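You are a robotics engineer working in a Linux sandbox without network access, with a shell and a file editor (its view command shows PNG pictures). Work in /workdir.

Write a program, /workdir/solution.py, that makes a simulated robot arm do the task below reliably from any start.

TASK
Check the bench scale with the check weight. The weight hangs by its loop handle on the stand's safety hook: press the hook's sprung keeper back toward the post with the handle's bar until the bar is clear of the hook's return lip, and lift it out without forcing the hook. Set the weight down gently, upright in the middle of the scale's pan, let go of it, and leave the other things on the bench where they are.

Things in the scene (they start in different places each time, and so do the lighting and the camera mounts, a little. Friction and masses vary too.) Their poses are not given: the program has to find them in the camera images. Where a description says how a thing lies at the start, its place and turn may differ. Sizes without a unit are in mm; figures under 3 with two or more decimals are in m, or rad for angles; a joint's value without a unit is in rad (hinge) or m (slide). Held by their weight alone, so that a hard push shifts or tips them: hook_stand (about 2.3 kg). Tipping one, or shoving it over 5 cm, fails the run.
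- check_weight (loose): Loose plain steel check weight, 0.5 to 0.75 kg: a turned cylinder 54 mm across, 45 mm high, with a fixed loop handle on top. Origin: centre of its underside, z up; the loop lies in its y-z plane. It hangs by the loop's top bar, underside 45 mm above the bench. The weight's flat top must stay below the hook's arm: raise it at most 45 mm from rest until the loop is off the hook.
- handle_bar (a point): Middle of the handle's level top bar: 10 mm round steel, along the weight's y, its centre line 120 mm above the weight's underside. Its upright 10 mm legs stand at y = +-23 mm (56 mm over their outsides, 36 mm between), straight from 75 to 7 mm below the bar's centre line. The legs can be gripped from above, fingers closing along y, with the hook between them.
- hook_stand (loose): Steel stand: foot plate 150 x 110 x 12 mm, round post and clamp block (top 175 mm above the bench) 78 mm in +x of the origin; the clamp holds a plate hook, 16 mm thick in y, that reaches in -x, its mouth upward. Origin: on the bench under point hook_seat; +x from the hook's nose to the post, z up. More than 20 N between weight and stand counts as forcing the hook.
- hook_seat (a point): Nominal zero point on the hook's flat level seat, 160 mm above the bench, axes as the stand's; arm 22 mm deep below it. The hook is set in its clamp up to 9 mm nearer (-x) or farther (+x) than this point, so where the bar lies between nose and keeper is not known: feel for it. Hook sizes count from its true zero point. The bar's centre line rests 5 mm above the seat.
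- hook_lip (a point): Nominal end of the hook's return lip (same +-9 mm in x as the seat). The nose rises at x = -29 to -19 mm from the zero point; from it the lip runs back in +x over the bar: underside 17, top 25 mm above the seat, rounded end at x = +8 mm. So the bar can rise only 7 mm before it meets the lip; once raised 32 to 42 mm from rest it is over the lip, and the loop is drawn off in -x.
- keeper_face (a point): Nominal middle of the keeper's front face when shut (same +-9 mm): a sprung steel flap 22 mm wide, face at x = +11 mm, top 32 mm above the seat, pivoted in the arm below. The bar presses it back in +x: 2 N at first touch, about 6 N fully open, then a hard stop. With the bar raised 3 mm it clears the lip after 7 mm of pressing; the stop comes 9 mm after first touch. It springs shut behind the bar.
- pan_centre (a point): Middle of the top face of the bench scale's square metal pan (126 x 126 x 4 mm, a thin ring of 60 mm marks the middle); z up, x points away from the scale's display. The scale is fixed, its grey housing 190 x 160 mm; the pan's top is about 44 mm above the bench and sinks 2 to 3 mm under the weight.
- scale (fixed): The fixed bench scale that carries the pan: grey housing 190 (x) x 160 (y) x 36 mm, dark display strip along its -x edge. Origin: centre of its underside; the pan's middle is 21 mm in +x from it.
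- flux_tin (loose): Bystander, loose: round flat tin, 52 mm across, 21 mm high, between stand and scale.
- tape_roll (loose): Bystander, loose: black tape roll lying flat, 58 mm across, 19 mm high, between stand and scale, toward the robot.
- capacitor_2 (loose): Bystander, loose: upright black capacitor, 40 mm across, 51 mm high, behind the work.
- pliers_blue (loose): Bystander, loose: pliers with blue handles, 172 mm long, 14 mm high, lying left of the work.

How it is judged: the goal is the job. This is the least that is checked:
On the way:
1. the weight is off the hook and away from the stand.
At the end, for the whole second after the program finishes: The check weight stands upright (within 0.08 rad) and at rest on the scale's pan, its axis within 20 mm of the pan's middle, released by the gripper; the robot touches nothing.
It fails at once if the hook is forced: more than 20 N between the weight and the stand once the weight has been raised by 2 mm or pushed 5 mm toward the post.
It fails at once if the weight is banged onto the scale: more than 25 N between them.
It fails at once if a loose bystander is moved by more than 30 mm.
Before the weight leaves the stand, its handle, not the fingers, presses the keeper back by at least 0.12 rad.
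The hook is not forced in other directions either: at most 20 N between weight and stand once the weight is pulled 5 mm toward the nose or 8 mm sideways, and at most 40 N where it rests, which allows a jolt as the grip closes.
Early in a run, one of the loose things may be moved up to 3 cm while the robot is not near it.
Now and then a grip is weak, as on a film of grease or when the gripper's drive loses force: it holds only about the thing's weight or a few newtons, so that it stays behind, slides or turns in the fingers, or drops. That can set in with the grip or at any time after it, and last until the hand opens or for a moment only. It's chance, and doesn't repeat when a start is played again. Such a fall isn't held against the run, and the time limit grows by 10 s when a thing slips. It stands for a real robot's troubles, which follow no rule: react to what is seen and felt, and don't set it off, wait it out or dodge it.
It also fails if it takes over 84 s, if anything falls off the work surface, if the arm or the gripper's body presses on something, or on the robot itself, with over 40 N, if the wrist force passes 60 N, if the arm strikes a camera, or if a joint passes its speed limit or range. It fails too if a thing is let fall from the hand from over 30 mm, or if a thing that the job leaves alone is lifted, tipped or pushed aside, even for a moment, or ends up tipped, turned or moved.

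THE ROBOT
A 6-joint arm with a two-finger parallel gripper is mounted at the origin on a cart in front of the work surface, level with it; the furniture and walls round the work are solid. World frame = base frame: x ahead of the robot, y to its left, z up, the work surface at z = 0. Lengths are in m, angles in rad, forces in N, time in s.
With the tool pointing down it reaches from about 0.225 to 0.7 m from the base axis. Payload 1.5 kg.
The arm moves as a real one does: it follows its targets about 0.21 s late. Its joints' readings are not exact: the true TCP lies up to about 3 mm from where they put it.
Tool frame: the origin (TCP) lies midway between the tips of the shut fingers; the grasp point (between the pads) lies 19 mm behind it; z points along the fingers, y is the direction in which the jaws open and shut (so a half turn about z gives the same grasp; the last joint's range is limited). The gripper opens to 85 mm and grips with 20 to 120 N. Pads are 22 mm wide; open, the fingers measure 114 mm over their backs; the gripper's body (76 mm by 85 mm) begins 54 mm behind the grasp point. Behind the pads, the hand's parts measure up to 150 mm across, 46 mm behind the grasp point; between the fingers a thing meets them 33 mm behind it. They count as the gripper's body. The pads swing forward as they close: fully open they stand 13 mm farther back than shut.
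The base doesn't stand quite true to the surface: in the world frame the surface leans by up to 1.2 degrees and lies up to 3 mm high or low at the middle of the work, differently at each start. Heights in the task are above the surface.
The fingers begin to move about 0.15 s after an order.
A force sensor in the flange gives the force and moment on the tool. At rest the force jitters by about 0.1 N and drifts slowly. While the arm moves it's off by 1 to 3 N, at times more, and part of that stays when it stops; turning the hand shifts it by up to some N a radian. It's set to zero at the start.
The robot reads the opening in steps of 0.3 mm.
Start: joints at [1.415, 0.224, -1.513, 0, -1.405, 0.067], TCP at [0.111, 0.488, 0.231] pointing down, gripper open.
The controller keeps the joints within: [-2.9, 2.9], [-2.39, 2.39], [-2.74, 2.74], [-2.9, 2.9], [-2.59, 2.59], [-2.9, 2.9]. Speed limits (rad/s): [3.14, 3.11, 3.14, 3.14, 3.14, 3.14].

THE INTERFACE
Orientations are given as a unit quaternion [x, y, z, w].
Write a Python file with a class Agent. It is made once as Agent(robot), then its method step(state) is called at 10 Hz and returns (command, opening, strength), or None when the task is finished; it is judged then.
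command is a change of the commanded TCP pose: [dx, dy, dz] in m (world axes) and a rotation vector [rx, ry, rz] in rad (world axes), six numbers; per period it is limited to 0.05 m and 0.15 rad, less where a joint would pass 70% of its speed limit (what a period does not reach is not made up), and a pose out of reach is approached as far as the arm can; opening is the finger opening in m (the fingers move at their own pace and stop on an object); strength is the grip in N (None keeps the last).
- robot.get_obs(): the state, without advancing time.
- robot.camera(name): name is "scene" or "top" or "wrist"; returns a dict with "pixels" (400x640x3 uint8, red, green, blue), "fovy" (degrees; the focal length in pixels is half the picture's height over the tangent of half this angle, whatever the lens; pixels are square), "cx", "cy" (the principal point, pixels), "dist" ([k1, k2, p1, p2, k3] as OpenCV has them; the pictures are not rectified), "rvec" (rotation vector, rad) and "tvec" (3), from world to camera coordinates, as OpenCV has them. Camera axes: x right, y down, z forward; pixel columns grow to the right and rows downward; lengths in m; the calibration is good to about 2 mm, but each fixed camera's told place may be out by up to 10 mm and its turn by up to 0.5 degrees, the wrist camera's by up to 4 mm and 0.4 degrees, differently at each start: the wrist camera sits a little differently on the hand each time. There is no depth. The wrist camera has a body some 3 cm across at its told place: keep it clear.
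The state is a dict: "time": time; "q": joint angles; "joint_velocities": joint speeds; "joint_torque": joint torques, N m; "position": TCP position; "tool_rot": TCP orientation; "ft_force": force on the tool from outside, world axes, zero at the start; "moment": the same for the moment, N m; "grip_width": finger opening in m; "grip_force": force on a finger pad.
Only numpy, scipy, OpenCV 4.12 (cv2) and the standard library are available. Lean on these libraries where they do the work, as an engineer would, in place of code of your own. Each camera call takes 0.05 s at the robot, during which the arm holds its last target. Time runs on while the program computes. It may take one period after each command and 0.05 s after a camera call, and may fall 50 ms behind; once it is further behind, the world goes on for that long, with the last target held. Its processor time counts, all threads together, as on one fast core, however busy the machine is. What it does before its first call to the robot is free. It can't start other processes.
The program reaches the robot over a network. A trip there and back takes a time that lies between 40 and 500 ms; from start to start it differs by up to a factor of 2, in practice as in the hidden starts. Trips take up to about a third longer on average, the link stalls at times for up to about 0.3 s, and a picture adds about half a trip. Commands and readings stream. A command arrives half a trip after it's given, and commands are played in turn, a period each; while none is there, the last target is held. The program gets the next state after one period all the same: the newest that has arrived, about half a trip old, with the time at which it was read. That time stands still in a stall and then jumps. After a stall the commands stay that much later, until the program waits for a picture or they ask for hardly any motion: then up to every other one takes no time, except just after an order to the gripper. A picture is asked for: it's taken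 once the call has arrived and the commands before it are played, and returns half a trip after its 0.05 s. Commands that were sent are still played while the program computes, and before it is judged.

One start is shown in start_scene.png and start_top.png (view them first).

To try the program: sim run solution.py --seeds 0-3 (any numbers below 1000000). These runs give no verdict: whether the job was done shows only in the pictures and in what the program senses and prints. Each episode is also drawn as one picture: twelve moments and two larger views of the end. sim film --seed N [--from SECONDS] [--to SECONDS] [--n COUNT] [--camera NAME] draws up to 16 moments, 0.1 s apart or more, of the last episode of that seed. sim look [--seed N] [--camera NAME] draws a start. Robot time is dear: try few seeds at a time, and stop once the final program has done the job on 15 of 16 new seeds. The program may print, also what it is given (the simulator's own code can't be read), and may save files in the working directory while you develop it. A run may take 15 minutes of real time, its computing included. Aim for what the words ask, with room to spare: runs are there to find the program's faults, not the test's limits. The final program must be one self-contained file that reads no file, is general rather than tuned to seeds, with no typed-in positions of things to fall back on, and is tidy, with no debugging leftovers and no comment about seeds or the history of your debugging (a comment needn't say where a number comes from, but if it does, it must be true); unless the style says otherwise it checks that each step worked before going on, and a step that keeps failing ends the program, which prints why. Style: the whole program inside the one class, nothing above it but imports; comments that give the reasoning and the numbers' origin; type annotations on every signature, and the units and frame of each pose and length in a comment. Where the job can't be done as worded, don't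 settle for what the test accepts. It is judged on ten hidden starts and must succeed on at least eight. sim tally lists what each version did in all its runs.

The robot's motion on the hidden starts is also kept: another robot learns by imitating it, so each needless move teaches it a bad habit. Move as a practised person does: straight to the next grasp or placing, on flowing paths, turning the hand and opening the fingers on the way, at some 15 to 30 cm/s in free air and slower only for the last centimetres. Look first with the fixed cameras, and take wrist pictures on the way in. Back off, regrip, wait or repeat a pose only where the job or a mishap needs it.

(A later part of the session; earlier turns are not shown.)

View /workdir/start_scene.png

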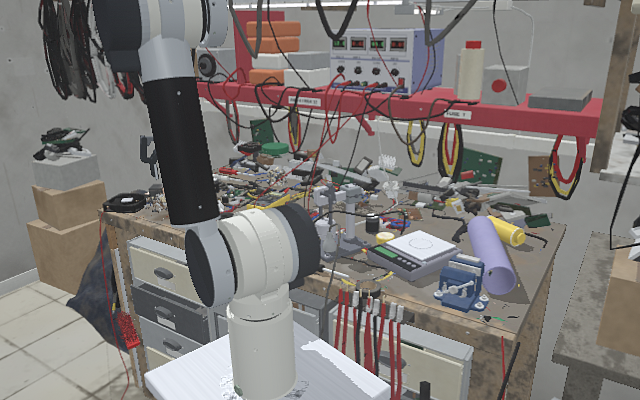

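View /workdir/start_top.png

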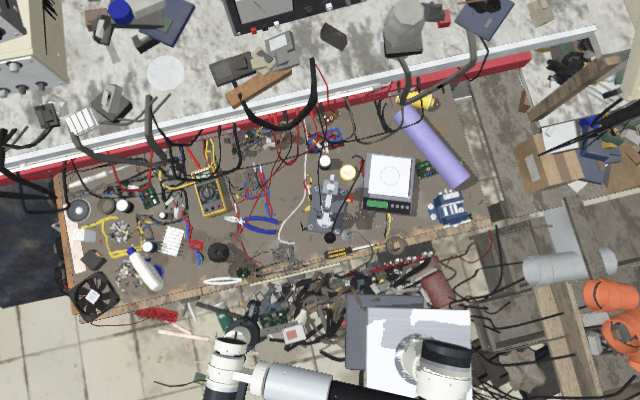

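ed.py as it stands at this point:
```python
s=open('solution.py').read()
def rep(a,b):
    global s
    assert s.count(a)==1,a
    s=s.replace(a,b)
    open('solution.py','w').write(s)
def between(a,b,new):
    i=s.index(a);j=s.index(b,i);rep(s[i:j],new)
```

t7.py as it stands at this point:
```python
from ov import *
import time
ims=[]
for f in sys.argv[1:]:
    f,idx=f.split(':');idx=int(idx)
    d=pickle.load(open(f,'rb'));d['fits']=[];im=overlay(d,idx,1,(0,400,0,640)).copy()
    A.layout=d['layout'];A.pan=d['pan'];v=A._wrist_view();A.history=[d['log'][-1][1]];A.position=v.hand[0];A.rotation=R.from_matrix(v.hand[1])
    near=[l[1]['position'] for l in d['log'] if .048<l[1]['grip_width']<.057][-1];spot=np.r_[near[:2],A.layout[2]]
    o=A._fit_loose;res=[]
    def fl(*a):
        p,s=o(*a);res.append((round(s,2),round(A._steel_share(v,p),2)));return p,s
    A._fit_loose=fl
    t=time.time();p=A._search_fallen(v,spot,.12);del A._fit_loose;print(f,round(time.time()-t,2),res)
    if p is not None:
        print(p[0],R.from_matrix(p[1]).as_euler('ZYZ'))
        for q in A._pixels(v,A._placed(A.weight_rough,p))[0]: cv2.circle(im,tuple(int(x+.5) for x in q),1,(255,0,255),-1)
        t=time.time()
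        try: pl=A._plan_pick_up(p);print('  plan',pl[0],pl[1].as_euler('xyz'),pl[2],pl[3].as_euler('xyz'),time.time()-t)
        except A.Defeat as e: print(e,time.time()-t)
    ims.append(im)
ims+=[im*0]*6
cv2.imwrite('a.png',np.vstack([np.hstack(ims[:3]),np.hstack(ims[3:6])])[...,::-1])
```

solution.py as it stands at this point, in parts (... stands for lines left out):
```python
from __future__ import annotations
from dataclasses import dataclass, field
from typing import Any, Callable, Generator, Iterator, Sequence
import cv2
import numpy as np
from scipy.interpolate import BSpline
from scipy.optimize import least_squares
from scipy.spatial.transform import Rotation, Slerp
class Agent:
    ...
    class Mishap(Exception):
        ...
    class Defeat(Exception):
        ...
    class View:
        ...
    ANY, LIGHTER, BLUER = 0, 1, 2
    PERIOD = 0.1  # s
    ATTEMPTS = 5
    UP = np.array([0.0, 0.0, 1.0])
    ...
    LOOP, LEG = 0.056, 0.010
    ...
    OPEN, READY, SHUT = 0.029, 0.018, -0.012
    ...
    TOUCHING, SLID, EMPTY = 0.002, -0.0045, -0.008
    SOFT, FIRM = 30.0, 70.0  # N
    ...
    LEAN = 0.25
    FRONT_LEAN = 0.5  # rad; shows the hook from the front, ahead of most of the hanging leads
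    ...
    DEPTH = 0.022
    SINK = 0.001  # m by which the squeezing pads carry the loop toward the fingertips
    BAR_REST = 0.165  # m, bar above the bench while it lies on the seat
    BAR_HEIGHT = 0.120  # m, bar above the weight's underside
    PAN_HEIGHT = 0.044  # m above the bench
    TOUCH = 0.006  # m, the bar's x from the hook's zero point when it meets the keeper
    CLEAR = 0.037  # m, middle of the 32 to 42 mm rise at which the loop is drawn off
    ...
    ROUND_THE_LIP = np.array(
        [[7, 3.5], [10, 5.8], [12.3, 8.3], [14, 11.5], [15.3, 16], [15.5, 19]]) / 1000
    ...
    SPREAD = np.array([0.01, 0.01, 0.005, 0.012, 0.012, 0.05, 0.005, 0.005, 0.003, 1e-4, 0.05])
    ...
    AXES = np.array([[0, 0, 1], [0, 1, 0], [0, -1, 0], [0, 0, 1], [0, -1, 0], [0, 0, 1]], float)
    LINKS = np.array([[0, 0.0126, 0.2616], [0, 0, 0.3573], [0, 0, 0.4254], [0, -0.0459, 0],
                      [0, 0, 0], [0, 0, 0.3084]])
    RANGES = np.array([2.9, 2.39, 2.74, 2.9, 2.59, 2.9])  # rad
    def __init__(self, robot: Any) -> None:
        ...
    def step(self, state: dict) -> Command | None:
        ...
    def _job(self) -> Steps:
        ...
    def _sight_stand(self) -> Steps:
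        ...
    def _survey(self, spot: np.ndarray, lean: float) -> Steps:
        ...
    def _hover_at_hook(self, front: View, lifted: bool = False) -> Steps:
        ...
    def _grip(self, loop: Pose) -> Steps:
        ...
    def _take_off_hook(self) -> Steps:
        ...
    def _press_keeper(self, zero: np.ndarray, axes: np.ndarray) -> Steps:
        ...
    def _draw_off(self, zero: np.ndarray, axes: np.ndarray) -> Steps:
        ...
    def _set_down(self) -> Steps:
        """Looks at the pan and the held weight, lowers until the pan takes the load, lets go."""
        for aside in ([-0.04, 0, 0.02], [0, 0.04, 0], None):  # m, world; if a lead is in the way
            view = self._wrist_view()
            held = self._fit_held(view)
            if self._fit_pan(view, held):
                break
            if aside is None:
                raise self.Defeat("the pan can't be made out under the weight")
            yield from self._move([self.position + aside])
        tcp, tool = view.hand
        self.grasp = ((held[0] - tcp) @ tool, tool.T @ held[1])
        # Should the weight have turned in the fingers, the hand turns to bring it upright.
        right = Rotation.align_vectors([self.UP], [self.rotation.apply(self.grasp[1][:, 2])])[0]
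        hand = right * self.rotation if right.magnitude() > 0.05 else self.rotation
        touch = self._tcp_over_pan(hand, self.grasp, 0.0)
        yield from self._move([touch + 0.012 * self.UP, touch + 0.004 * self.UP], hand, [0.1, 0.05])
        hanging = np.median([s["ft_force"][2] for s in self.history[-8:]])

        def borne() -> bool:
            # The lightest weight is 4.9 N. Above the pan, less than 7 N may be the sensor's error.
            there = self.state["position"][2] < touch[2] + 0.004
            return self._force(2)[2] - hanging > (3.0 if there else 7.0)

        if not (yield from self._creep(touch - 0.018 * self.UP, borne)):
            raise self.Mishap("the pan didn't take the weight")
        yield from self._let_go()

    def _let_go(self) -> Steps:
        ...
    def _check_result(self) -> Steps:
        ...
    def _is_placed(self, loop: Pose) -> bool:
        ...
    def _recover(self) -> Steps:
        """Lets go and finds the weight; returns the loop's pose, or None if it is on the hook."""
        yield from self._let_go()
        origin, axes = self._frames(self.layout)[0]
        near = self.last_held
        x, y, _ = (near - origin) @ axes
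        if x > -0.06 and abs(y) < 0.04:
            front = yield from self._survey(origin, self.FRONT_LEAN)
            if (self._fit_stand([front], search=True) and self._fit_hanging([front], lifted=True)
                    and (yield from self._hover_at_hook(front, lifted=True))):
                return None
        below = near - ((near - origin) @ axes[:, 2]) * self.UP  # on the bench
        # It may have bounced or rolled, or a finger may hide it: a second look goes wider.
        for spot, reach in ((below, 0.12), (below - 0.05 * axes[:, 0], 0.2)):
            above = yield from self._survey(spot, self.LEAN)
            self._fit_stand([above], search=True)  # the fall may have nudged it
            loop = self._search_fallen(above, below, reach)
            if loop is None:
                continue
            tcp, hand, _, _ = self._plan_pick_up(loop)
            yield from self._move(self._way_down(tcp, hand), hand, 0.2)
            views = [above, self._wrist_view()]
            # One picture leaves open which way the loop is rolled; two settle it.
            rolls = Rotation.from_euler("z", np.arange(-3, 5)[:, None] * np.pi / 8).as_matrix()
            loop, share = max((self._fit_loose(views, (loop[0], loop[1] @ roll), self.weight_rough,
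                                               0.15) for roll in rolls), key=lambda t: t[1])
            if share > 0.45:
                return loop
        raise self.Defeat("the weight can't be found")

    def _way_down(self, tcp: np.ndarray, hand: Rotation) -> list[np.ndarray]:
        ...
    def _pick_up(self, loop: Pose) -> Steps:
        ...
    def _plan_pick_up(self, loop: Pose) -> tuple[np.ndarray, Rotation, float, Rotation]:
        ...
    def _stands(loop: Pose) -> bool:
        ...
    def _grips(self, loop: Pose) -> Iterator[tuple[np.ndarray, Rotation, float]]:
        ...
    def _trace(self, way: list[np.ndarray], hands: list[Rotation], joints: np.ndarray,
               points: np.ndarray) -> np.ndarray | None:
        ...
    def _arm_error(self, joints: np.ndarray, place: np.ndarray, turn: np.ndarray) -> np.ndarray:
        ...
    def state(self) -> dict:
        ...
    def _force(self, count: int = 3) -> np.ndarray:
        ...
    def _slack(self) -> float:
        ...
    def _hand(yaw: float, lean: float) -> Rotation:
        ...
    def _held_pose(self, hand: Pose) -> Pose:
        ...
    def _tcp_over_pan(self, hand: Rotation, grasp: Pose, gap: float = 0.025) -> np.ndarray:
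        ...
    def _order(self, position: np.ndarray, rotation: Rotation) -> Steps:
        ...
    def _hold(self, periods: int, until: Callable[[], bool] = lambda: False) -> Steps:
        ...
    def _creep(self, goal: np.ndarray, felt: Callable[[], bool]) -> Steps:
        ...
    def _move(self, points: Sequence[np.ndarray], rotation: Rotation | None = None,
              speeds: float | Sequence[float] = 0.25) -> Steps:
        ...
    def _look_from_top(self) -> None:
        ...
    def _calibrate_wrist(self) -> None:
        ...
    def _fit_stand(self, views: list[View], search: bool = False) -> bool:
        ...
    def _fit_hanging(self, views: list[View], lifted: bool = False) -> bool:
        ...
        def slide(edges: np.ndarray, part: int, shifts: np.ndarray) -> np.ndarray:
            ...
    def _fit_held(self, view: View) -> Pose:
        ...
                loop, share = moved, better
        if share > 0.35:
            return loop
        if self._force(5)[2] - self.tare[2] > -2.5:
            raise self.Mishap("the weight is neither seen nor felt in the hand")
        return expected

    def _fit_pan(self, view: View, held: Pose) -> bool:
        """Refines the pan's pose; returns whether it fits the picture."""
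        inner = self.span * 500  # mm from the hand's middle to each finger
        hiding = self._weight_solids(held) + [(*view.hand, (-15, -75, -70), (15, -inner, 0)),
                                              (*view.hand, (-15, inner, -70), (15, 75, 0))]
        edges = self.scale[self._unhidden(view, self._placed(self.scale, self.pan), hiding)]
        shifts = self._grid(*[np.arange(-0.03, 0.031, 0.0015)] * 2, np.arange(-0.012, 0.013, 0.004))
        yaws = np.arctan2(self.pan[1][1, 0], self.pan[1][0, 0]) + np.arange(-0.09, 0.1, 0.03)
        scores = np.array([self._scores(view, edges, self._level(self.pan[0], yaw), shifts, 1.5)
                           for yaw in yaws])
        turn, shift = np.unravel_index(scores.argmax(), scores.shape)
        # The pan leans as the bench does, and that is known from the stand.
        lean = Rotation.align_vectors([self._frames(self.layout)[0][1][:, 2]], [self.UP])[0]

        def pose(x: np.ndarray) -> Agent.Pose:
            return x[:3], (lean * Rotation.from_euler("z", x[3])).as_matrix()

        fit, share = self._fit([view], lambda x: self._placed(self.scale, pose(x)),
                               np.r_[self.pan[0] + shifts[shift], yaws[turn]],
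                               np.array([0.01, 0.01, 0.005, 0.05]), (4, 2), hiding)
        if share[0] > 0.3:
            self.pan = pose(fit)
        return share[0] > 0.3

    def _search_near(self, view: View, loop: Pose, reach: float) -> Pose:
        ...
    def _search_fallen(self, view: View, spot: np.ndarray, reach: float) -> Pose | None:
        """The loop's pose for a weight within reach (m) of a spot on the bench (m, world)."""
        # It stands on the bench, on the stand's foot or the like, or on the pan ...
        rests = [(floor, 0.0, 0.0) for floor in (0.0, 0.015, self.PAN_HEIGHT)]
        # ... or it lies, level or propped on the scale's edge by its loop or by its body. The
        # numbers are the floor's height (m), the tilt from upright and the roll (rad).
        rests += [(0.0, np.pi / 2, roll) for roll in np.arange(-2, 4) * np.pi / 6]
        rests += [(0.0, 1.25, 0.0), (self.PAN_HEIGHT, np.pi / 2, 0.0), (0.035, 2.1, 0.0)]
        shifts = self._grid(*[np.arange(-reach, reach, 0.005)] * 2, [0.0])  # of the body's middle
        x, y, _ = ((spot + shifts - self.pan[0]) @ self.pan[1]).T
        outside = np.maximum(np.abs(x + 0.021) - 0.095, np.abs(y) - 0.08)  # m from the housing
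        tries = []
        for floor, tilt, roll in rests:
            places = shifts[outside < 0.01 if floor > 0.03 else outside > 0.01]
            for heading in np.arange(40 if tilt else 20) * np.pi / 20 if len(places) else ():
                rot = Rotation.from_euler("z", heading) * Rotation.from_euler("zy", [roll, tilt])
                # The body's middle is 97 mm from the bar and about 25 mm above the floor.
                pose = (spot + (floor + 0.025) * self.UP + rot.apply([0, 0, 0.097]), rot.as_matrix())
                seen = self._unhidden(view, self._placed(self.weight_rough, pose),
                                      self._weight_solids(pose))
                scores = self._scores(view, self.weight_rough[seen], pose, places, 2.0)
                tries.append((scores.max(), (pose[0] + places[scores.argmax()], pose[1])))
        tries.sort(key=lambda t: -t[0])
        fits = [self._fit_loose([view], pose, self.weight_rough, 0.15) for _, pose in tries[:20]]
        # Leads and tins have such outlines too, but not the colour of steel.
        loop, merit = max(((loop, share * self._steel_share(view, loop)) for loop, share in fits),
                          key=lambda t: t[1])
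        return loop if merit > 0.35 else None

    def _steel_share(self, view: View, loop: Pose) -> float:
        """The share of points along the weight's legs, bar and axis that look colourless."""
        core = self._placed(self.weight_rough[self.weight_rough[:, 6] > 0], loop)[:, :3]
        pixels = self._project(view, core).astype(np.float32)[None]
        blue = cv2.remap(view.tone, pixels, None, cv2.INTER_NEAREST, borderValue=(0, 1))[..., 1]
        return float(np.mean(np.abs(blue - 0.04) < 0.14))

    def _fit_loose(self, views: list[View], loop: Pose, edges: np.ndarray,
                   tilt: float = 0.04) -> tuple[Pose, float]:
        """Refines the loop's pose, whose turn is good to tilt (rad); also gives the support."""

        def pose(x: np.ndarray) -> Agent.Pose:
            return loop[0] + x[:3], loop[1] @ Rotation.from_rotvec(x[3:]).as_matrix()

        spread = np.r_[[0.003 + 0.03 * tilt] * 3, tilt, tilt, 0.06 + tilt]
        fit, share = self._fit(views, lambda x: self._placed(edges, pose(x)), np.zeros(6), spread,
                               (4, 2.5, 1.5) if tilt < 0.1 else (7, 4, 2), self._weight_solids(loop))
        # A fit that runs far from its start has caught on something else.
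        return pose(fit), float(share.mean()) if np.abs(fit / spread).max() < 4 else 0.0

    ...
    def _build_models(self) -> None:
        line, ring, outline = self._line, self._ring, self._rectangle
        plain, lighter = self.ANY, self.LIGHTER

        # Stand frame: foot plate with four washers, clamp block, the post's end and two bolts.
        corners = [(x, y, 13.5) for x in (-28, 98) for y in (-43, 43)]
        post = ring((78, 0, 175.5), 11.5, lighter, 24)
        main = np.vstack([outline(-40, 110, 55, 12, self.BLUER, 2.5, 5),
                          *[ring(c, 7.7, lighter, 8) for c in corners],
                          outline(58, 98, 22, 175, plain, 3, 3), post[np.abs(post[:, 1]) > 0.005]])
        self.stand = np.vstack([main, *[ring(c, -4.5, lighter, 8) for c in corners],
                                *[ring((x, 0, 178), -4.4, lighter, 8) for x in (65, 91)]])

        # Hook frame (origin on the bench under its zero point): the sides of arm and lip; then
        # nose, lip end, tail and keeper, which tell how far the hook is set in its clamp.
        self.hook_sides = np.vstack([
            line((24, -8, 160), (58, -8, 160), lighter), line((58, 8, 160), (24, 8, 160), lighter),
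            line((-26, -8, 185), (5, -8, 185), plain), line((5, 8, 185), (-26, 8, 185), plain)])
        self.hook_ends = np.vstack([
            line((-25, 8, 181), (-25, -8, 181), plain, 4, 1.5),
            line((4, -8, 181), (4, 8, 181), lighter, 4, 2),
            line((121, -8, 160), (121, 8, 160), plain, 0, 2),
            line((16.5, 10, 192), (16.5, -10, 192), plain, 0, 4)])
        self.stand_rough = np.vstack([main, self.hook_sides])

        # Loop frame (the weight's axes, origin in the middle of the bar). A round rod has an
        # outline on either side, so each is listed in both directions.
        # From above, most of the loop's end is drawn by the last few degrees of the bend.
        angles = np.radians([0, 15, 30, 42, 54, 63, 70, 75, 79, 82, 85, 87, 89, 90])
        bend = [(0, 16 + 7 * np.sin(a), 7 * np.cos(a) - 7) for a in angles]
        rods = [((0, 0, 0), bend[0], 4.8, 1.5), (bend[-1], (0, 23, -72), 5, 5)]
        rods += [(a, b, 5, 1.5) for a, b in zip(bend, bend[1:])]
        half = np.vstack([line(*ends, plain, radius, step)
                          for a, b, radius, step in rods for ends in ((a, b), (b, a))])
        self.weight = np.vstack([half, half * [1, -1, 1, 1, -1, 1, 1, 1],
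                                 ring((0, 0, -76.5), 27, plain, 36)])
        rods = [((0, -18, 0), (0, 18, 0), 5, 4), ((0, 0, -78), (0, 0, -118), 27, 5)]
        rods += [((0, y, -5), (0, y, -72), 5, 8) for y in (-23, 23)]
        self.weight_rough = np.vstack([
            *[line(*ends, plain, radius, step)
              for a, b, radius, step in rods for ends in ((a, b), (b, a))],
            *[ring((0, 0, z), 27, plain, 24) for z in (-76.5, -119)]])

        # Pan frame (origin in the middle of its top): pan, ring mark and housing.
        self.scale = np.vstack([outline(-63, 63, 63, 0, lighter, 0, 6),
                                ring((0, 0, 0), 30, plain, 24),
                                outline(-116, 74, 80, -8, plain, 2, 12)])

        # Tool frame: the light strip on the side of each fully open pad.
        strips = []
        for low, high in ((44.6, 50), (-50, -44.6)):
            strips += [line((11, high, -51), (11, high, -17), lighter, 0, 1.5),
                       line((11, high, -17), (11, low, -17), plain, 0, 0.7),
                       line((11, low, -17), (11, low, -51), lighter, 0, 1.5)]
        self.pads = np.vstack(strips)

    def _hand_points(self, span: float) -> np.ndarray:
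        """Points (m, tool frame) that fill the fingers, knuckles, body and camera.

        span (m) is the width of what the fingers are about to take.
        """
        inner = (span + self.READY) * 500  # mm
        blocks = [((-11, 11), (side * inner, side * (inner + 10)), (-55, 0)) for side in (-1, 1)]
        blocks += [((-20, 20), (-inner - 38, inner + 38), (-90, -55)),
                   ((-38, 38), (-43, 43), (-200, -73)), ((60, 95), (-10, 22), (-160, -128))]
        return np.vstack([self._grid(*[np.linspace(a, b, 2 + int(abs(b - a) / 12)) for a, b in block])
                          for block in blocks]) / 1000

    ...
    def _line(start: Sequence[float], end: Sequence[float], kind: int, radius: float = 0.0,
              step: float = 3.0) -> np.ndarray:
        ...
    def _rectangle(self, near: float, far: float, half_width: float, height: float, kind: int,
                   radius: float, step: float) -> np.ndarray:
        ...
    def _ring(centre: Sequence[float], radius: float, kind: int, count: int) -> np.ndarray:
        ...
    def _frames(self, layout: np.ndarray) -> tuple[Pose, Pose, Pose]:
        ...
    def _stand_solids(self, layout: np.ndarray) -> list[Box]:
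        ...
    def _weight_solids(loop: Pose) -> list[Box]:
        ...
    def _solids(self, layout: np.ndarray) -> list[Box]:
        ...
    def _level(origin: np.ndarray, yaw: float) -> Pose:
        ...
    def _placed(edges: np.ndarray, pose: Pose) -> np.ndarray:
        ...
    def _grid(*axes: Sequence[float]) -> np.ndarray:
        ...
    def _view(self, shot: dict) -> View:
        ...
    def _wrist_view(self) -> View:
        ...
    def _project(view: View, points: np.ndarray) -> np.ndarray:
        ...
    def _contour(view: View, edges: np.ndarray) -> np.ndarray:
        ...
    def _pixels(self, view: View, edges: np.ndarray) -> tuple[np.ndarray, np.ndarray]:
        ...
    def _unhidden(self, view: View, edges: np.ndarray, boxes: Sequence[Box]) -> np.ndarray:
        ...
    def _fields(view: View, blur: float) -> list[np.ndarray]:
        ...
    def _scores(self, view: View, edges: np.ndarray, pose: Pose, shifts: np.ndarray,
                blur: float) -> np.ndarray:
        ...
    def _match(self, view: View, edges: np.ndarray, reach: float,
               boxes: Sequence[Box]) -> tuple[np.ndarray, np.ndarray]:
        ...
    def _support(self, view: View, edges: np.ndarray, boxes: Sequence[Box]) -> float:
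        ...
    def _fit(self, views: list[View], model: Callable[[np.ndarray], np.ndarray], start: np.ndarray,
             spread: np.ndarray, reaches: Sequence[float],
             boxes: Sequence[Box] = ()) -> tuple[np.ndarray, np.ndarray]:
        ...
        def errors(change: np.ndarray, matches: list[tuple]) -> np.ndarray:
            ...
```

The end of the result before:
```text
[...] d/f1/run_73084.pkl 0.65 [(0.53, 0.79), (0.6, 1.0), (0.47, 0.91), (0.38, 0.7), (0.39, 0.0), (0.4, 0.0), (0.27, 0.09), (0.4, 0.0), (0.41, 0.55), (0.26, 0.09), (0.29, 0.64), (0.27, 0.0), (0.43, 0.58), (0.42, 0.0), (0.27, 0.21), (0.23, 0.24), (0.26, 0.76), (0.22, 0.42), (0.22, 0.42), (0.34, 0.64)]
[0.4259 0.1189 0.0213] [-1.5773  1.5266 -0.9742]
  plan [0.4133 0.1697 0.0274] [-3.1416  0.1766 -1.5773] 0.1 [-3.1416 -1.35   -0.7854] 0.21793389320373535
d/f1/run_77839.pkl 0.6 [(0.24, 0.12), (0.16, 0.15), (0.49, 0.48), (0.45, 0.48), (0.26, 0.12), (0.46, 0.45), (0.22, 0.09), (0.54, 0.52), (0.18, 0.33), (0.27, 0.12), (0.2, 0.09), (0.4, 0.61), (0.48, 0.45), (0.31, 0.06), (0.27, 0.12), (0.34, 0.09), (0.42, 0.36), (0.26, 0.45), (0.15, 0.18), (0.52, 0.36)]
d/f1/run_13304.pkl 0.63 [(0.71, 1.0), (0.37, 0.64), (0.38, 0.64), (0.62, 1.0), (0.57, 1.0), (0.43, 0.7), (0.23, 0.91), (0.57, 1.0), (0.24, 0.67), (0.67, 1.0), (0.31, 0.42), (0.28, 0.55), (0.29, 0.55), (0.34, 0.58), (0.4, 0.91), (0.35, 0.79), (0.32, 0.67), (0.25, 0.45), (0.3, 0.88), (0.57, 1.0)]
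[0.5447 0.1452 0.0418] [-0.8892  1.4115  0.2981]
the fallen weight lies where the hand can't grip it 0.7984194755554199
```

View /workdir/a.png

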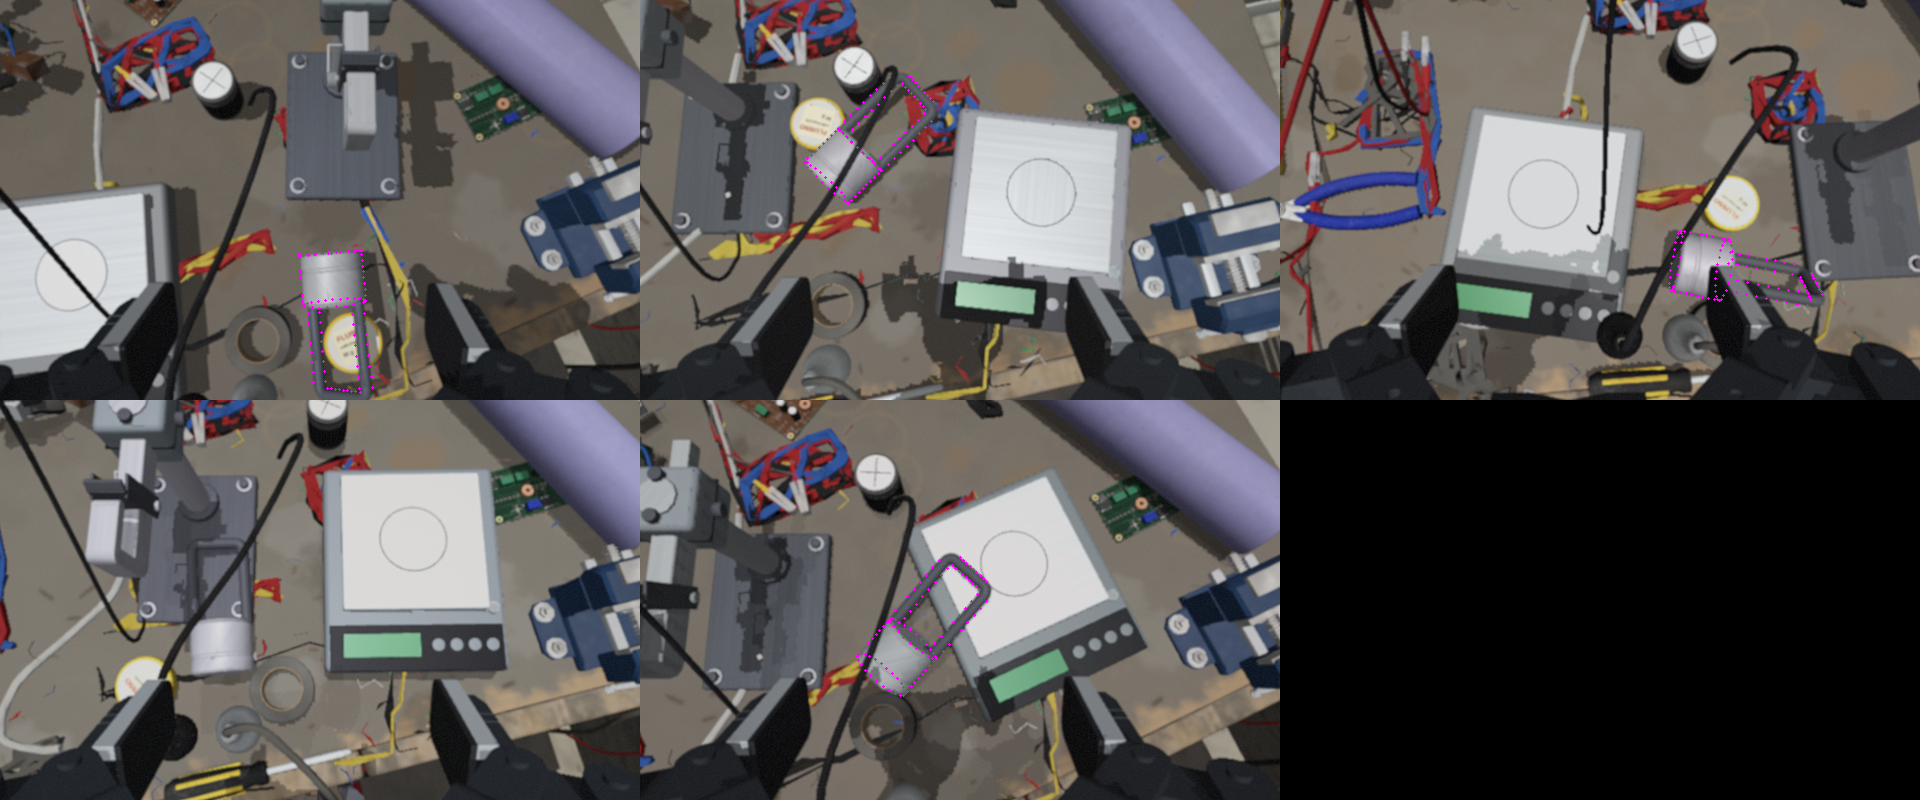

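```bash
cd /workdir; python3 - <<'E'
from ed import rep,between
between("        tries.sort(","        loop, merit",'''        # Leads, tins and the scale have such outlines too, but not the colour of steel all over.
        tries.sort(key=lambda t: -t[0] * self._steel_share(view, t[1]))
        fits = [self._fit_loose([view], pose, self.weight_rough, 0.15) for _, pose in tries[:20]]
''')
rep("((-38, 38), (-43, 43), (-200, -73)), ((60, 95), (-10, 22), (-160, -128))]","((-38, 38), (-43, 43), (-150, -73)), ((-45, 45), (-45, 45), (-350, -150)),\n                   ((60, 95), (-10, 22), (-160, -128))]")
rep("fingers, knuckles, body and camera","fingers, knuckles, body, wrist and camera")
rep("abs(b - a) / 12","abs(b - a) / 15")
rep('''            self._fit_stand([above], search=True)  # the fall may have nudged it
''','''            # The grip may have to pass close by these two; they keep their poses if out of sight.
            self._fit_stand([above], search=True)
            self._fit_pan(above, [])
''')
rep("self._fit_pan(view, held):","self._fit_pan(view, self._weight_solids(held)):")
rep("view: View, held: Pose) -> bool:\n        \"\"\"Refines the pan's pose;","view: View, hiding: list[Box]) -> bool:\n        \"\"\"Refines the pose of the partly hidden pan;")
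between("        hiding = self._weight_solids(held) + [","        edges = self.scale[",'''        hiding = hiding + [(*view.hand, (-15, -75, -70), (15, -inner, 0)),
                           (*view.hand, (-15, inner, -70), (15, 75, 0))]
''')
rep('''        if share[0] > 0.3:
            self.pan = pose(fit)
        return share[0] > 0.3''','''        good = bool(share[0] > 0.45)
        if good:
            self.pan = pose(fit)
        return good''')
E
sed -i 's/^    o=A._fit_loose/    p0=A.pan[0];print(A._fit_stand([v],True),A._fit_pan(v,[]),A.pan[0]-p0,A.layout[:6]-d["layout"][:6])\n&/' t7.py
OMP_NUM_THREADS=1 python3 t7.py $(for a in 66172 32618 73084 77839 13304; do echo d/f1/run_$a.pkl:4; done) | cut -c1-200
```

```text
True True [-0.0077 -0.0074 -0.0047] [-0.0005 -0.0002  0.0007  0.0005  0.011   0.0015]
d/f1/run_66172.pkl 0.73 [(0.69, 0.7), (0.64, 0.73), (0.45, 0.67), (0.33, 1.0), (0.55, 0.73), (0.52, 0.7), (0.4, 1.0), (0.3, 1.0), (0.22, 1.0), (0.28, 1.0), (0.27, 1.0), (0.24, 1.0), (0.45, 0.73), (0.4
[0.3523 0.1582 0.0298] [3.0992 1.6212 0.6267]
  plan [0.4038 0.1373 0.0359] [ 3.1416 -0.4712 -0.0424] 0.1 [-3.1416  1.15   -0.7854] 0.3478858470916748
True True [ 0.0003  0.0069 -0.0051] [-0.0032 -0.0021  0.0022  0.0127  0.0348  0.0069]
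d/f1/run_32618.pkl 0.75 [(0.62, 1.0), (0.74, 1.0), (0.58, 1.0), (0.58, 1.0), (0.59, 0.94), (0.44, 0.82), (0.55, 1.0), (0.38, 0.76), (0.51, 0.85), (0.0, 0.88), (0.31, 0.7), (0.18, 1.0), (0.32, 1.0), (0
[0.6087 0.1748 0.0257] [-0.7214  1.5287  0.3903]
  plan [0.585  0.224  0.0216] [ 3.1416  0.1787 -0.7214] 0.1 [-3.1416 -1.35   -0.7854] 0.335174560546875
True True [ 0.0024 -0.0006 -0.0013] [ 0.003  -0.0032  0.0019 -0.0337  0.0219  0.0421]
d/f1/run_73084.pkl 0.74 [(0.6, 1.0), (0.47, 0.91), (0.53, 0.79), (0.26, 0.88), (0.22, 0.88), (0.38, 0.7), (0.32, 0.97), (0.38, 1.0), (0.31, 1.0), (0.21, 0.88), (0.33, 0.94), (0.29, 0.64), (0.26, 0.76)
[0.4259 0.1189 0.0213] [-1.5773  1.5266 -0.9742]
  plan [0.4133 0.1697 0.0274] [-3.1416  0.1766 -1.5773] 0.1 [-3.1416 -1.35   -0.7854] 0.2574043273925781
True True [ 0.0003  0.0006 -0.0003] [-0.0013  0.0005 -0.0013 -0.0027 -0.0038 -0.007 ]
d/f1/run_77839.pkl 0.67 [(0.32, 1.0), (0.37, 1.0), (0.32, 1.0), (0.42, 0.94), (0.5, 1.0), (0.27, 1.0), (0.54, 0.91), (0.35, 1.0), (0.21, 1.0), (0.3, 1.0), (0.34, 1.0), (0.0, 0.76), (0.25, 0.94), (0.22
[0.5511 0.0324 0.08  ] [-1.526   1.5227  0.0142]
  plan [0.5717 0.0877 0.0691] [ 3.1416  0.6227 -1.526 ] 0.1 [-3.1416 -0.9    -1.5708] 0.08284354209899902
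True True [-0.0028 -0.0032 -0.0042] [-0.0025  0.     -0.0015 -0.0037 -0.001  -0.0041]
d/f1/run_13304.pkl 0.66 [(0.71, 1.0), (0.62, 1.0), (0.57, 1.0), (0.4, 0.91), (0.67, 1.0), (0.57, 1.0), (0.57, 1.0), (0.23, 0.91), (0.21, 0.85), (0.44, 0.85), (0.46, 1.0), (0.37, 0.94), (0.35, 0.79), (
[0.5447 0.1452 0.0418] [-0.8892  1.4115  0.2981]
the fallen weight lies where the hand can't grip it 1.1489901542663574
```

```bash
cd /workdir; python3 - <<'E'
from ed import rep,between
import ed
between("    def _steel_share","    def _fit_loose",'''    def _likeness(self, view: View, loop: Pose) -> float:
        """How far (0 to 1) the picture shows colourless steel there, the loop darker than the body."""
        tones = []
        for points in (self.loop_core, self.body_core):
            pixels = self._project(view, self._placed(points, loop)[:, :3]).astype(np.float32)
            tones.append(cv2.remap(view.tone, pixels[None], None, cv2.INTER_NEAREST,
                                   borderValue=(0, 1))[0])
        grey = np.mean(np.abs(np.vstack(tones)[:, 1] - 0.04) < 0.14)
        darker = np.percentile(tones[1][:, 0], 40) - np.percentile(tones[0][:, 0], 70)
        return float(grey * np.clip(darker / 0.15, 0, 1))

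''')
ed.s=ed.s.replace('_steel_share','_likeness')
rep("but not the colour of steel all over.","but not the weight's shades.")
rep('''for z in (-76.5, -119)]])
''','''for z in (-76.5, -119)]])
        self.loop_core = np.vstack([line((0, y, 0), (0, y, -70), plain, 0, 8) for y in (-23, 23)]
                                   + [line((0, -20, 0), (0, 20, 0), plain, 0, 5)])
        self.body_core = ring((0, 0, -97), 19, plain, 16)
''')
rep('''            # The grip may have to pass close by these two; they keep their poses if out of sight.
            self._fit_stand([above], search=True)
            self._fit_pan(above, [])
''','''            self._fit_pan(above, [])  # if it is in sight: the grip may pass close by the scale
''')
E
sed -i 's/_steel_share/_likeness/; s/A._fit_stand(\[v\],True),//' t7.py
cat >> t7.py <<'E'
body=A._hand_points(A.LEG)
import solution
for tcp,hand,angle in list(A._grips(p))[:48:2]:
    pts=tcp+hand.apply(body);l=(pts-A.pan[0])@A.pan[1]*1000
    print(angle,hand.as_euler('xyz').round(2),[round(np.linalg.norm(l-np.clip(l,a,b),axis=1).min(),1) for a,b in(((-116, -80, -44), (74, 80, -8)),((-63, -63, -8), (63, 63, 0)))],A._trace([A.position,*A._way_down(tcp,hand),tcp],[A.rotation,hand,hand,hand],A.state['q'],body))
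print(((A._placed(A.weight_rough,p)[:,:3]-A.pan[0])@A.pan[1]*1000)[[0,8,30,40,60]])
E
OMP_NUM_THREADS=1 python3 t7.py $(for a in 66172 32618 73084 77839 13304; do echo d/f1/run_$a.pkl:4; done) | cut -c1-300
```

```text
True [-0.008  -0.0078 -0.004 ] [0. 0. 0. 0. 0. 0.]
d/f1/run_66172.pkl 0.81 [(0.69, 0.81), (0.64, 0.83), (0.45, 0.69), (0.55, 0.76), (0.22, 1.0), (0.45, 0.71), (0.42, 0.57), (0.52, 0.74), (0.49, 0.42), (0.45, 0.57), (0.33, 1.0), (0.33, 0.6), (0.43, 0.81), (0.32, 0.57), (0.52, 0.55), (0.43, 0.5), (0.26, 0.95), (0.24, 0.98), (0.44, 0.43), (0.37, 0.57)]
[0.3523 0.1582 0.0298] [3.0992 1.6212 0.6267]
  plan [0.4038 0.1373 0.0359] [ 3.1416 -0.4712 -0.0424] 0.1 [-3.1416  1.15   -0.7854] 0.34127163887023926
True [-0.0003  0.007  -0.0061] [0. 0. 0. 0. 0. 0.]
d/f1/run_32618.pkl 0.81 [(0.62, 1.0), (0.74, 1.0), (0.59, 0.95), (0.58, 1.0), (0.58, 1.0), (0.44, 0.86), (0.38, 0.81), (0.55, 1.0), (0.51, 0.86), (0.46, 0.71), (0.32, 0.64), (0.31, 0.67), (0.21, 0.64), (0.42, 0.93), (0.39, 0.88), (0.25, 1.0), (0.36, 0.95), (0.24, 0.81), (0.4, 0.64), (0.25, 0.79)]
[0.6087 0.1748 0.0257] [-0.7214  1.5287  0.3903]
  plan [0.585  0.224  0.0216] [ 3.1416  0.1787 -0.7214] 0.1 [-3.1416 -1.35   -0.7854] 0.3325948715209961
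True [ 0.0022 -0.001  -0.0022] [0. 0. 0. 0. 0. 0.]
d/f1/run_73084.pkl 0.77 [(0.6, 1.0), (0.47, 0.9), (0.34, 0.76), (0.31, 1.0), (0.38, 0.62), (0.43, 0.71), (0.41, 0.83), (0.29, 0.73), (0.31, 0.83), (0.33, 0.69), (0.27, 0.71), (0.25, 0.9), (0.22, 0.76), (0.22, 0.59), (0.25, 0.71), (0.32, 0.86), (0.32, 0.64), (0.31, 0.86), (0.49, 0.76), (0.23, 0.64)]
[0.4259 0.1189 0.0213] [-1.5773  1.5266 -0.9742]
  plan [0.4133 0.1697 0.0274] [-3.1416  0.1766 -1.5773] 0.1 [-3.1416 -1.35   -0.7854] 0.25940847396850586
True [ 0.0002  0.0006 -0.    ] [0. 0. 0. 0. 0. 0.]
d/f1/run_77839.pkl 0.7 [(0.35, 1.0), (0.31, 0.71), (0.32, 0.67), (0.27, 0.6), (0.0, 0.67), (0.2, 0.64), (0.2, 0.62), (0.0, 0.52), (0.3, 0.6), (0.34, 0.75), (0.21, 0.64), (0.26, 0.57), (0.13, 0.69), (0.17, 0.64), (0.2, 0.45), (0.22, 0.9), (0.27, 0.45), (0.29, 0.6), (0.28, 0.43), (0.23, 0.52)]
[0.452  0.1346 0.089 ] [-3.0846  1.4605 -0.053 ]
  plan [0.4845 0.1595 0.0778] [-3.1416 -0.5605  0.057 ] 0.1 [ 3.1416  0.9    -1.1781] 0.5436346530914307
True [-0.0028 -0.0032 -0.0041] [0. 0. 0. 0. 0. 0.]
d/f1/run_13304.pkl 0.67 [(0.71, 1.0), (0.62, 0.98), (0.57, 1.0), (0.57, 1.0), (0.67, 1.0), (0.57, 1.0), (0.46, 0.98), (0.43, 0.0), (0.44, 0.0), (0.38, 0.76), (0.29, 0.83), (0.48, 1.0), (0.47, 1.0), (0.41, 0.47), (0.35, 1.0), (0.32, 0.71), (0.37, 1.0), (0.46, 0.36), (0.0, 0.83), (0.29, 0.88)]
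[0.5447 0.1452 0.0418] [-0.8892  1.4115  0.2981]
the fallen weight lies where the hand can't grip it 1.109748125076294
0.9 [ 3.14  0.51 -0.89] [np.float64(0.0), np.float64(10.3)] None
0.9 [ 3.14  0.51 -0.89] [np.float64(0.0), np.float64(0.8)] None
0.9 [-0.   -0.83 -0.89] [np.float64(0.0), np.float64(0.6)] None
0.9 [-0.   -0.83 -0.89] [np.float64(0.0), np.float64(0.0)] None
1.15 [ 3.14  0.26 -0.89] [np.float64(0.0), np.float64(10.0)] None
1.15 [ 3.14  0.26 -0.89] [np.float64(0.0), np.float64(1.5)] None
1.15 [ 0.   -0.58 -0.89] [np.float64(0.0), np.float64(3.6)] None
1.15 [ 0.   -0.58 -0.89] [np.float64(0.0), np.float64(0.0)] None
-0.9 [ 3.14 -0.51  2.25] [np.float64(0.0), np.float64(10.3)] None
-0.9 [ 3.14 -0.51  2.25] [np.float64(0.0), np.float64(0.8)] None
-0.9 [-0.    0.83  2.25] [np.float64(0.0), np.float64(2.4)] None
-0.9 [-0.    0.83  2.25] [np.float64(0.0), np.float64(0.0)] None
-1.15 [-3.14 -0.26  2.25] [np.float64(0.0), np.float64(10.0)] None
-1.15 [-3.14 -0.26  2.25] [np.float64(0.0), np.float64(1.5)] None
-1.15 [0.   0.58 2.25] [np.float64(0.0), np.float64(3.6)] None
-1.15 [0.   0.58 2.25] [np.float64(0.0), np.float64(0.0)] None
1.35 [ 3.14  0.06 -0.89] [np.float64(0.0), np.float64(10.5)] None
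1.35 [ 3.14  0.06 -0.89] [np.float64(0.0), np.float64(0.0)] None
1.35 [-0.   -0.38 -0.89] [np.float64(0.0), np.float64(5.9)] None
1.35 [-0.   -0.38 -0.89] [np.float64(0.0), np.float64(0.0)] None
-1.35 [-3.14 -0.06  2.25] [np.float64(0.0), np.float64(10.5)] None
-1.35 [-3.14 -0.06  2.25] [np.float64(0.0), np.float64(0.0)] None
-1.35 [0.   0.38 2.25] [np.float64(0.0), np.float64(5.9)] None
-1.35 [0.   0.38 2.25] [np.float64(0.0), np.float64(0.0)] None
[[ -5.9456  32.9203  -2.78  ]
 [ 21.5838  46.64     6.0462]
 [-30.3975 126.0281 -13.2341]
 [-35.753   83.5983 -13.9638]
 [  7.1719  95.7568   0.0276]]
```

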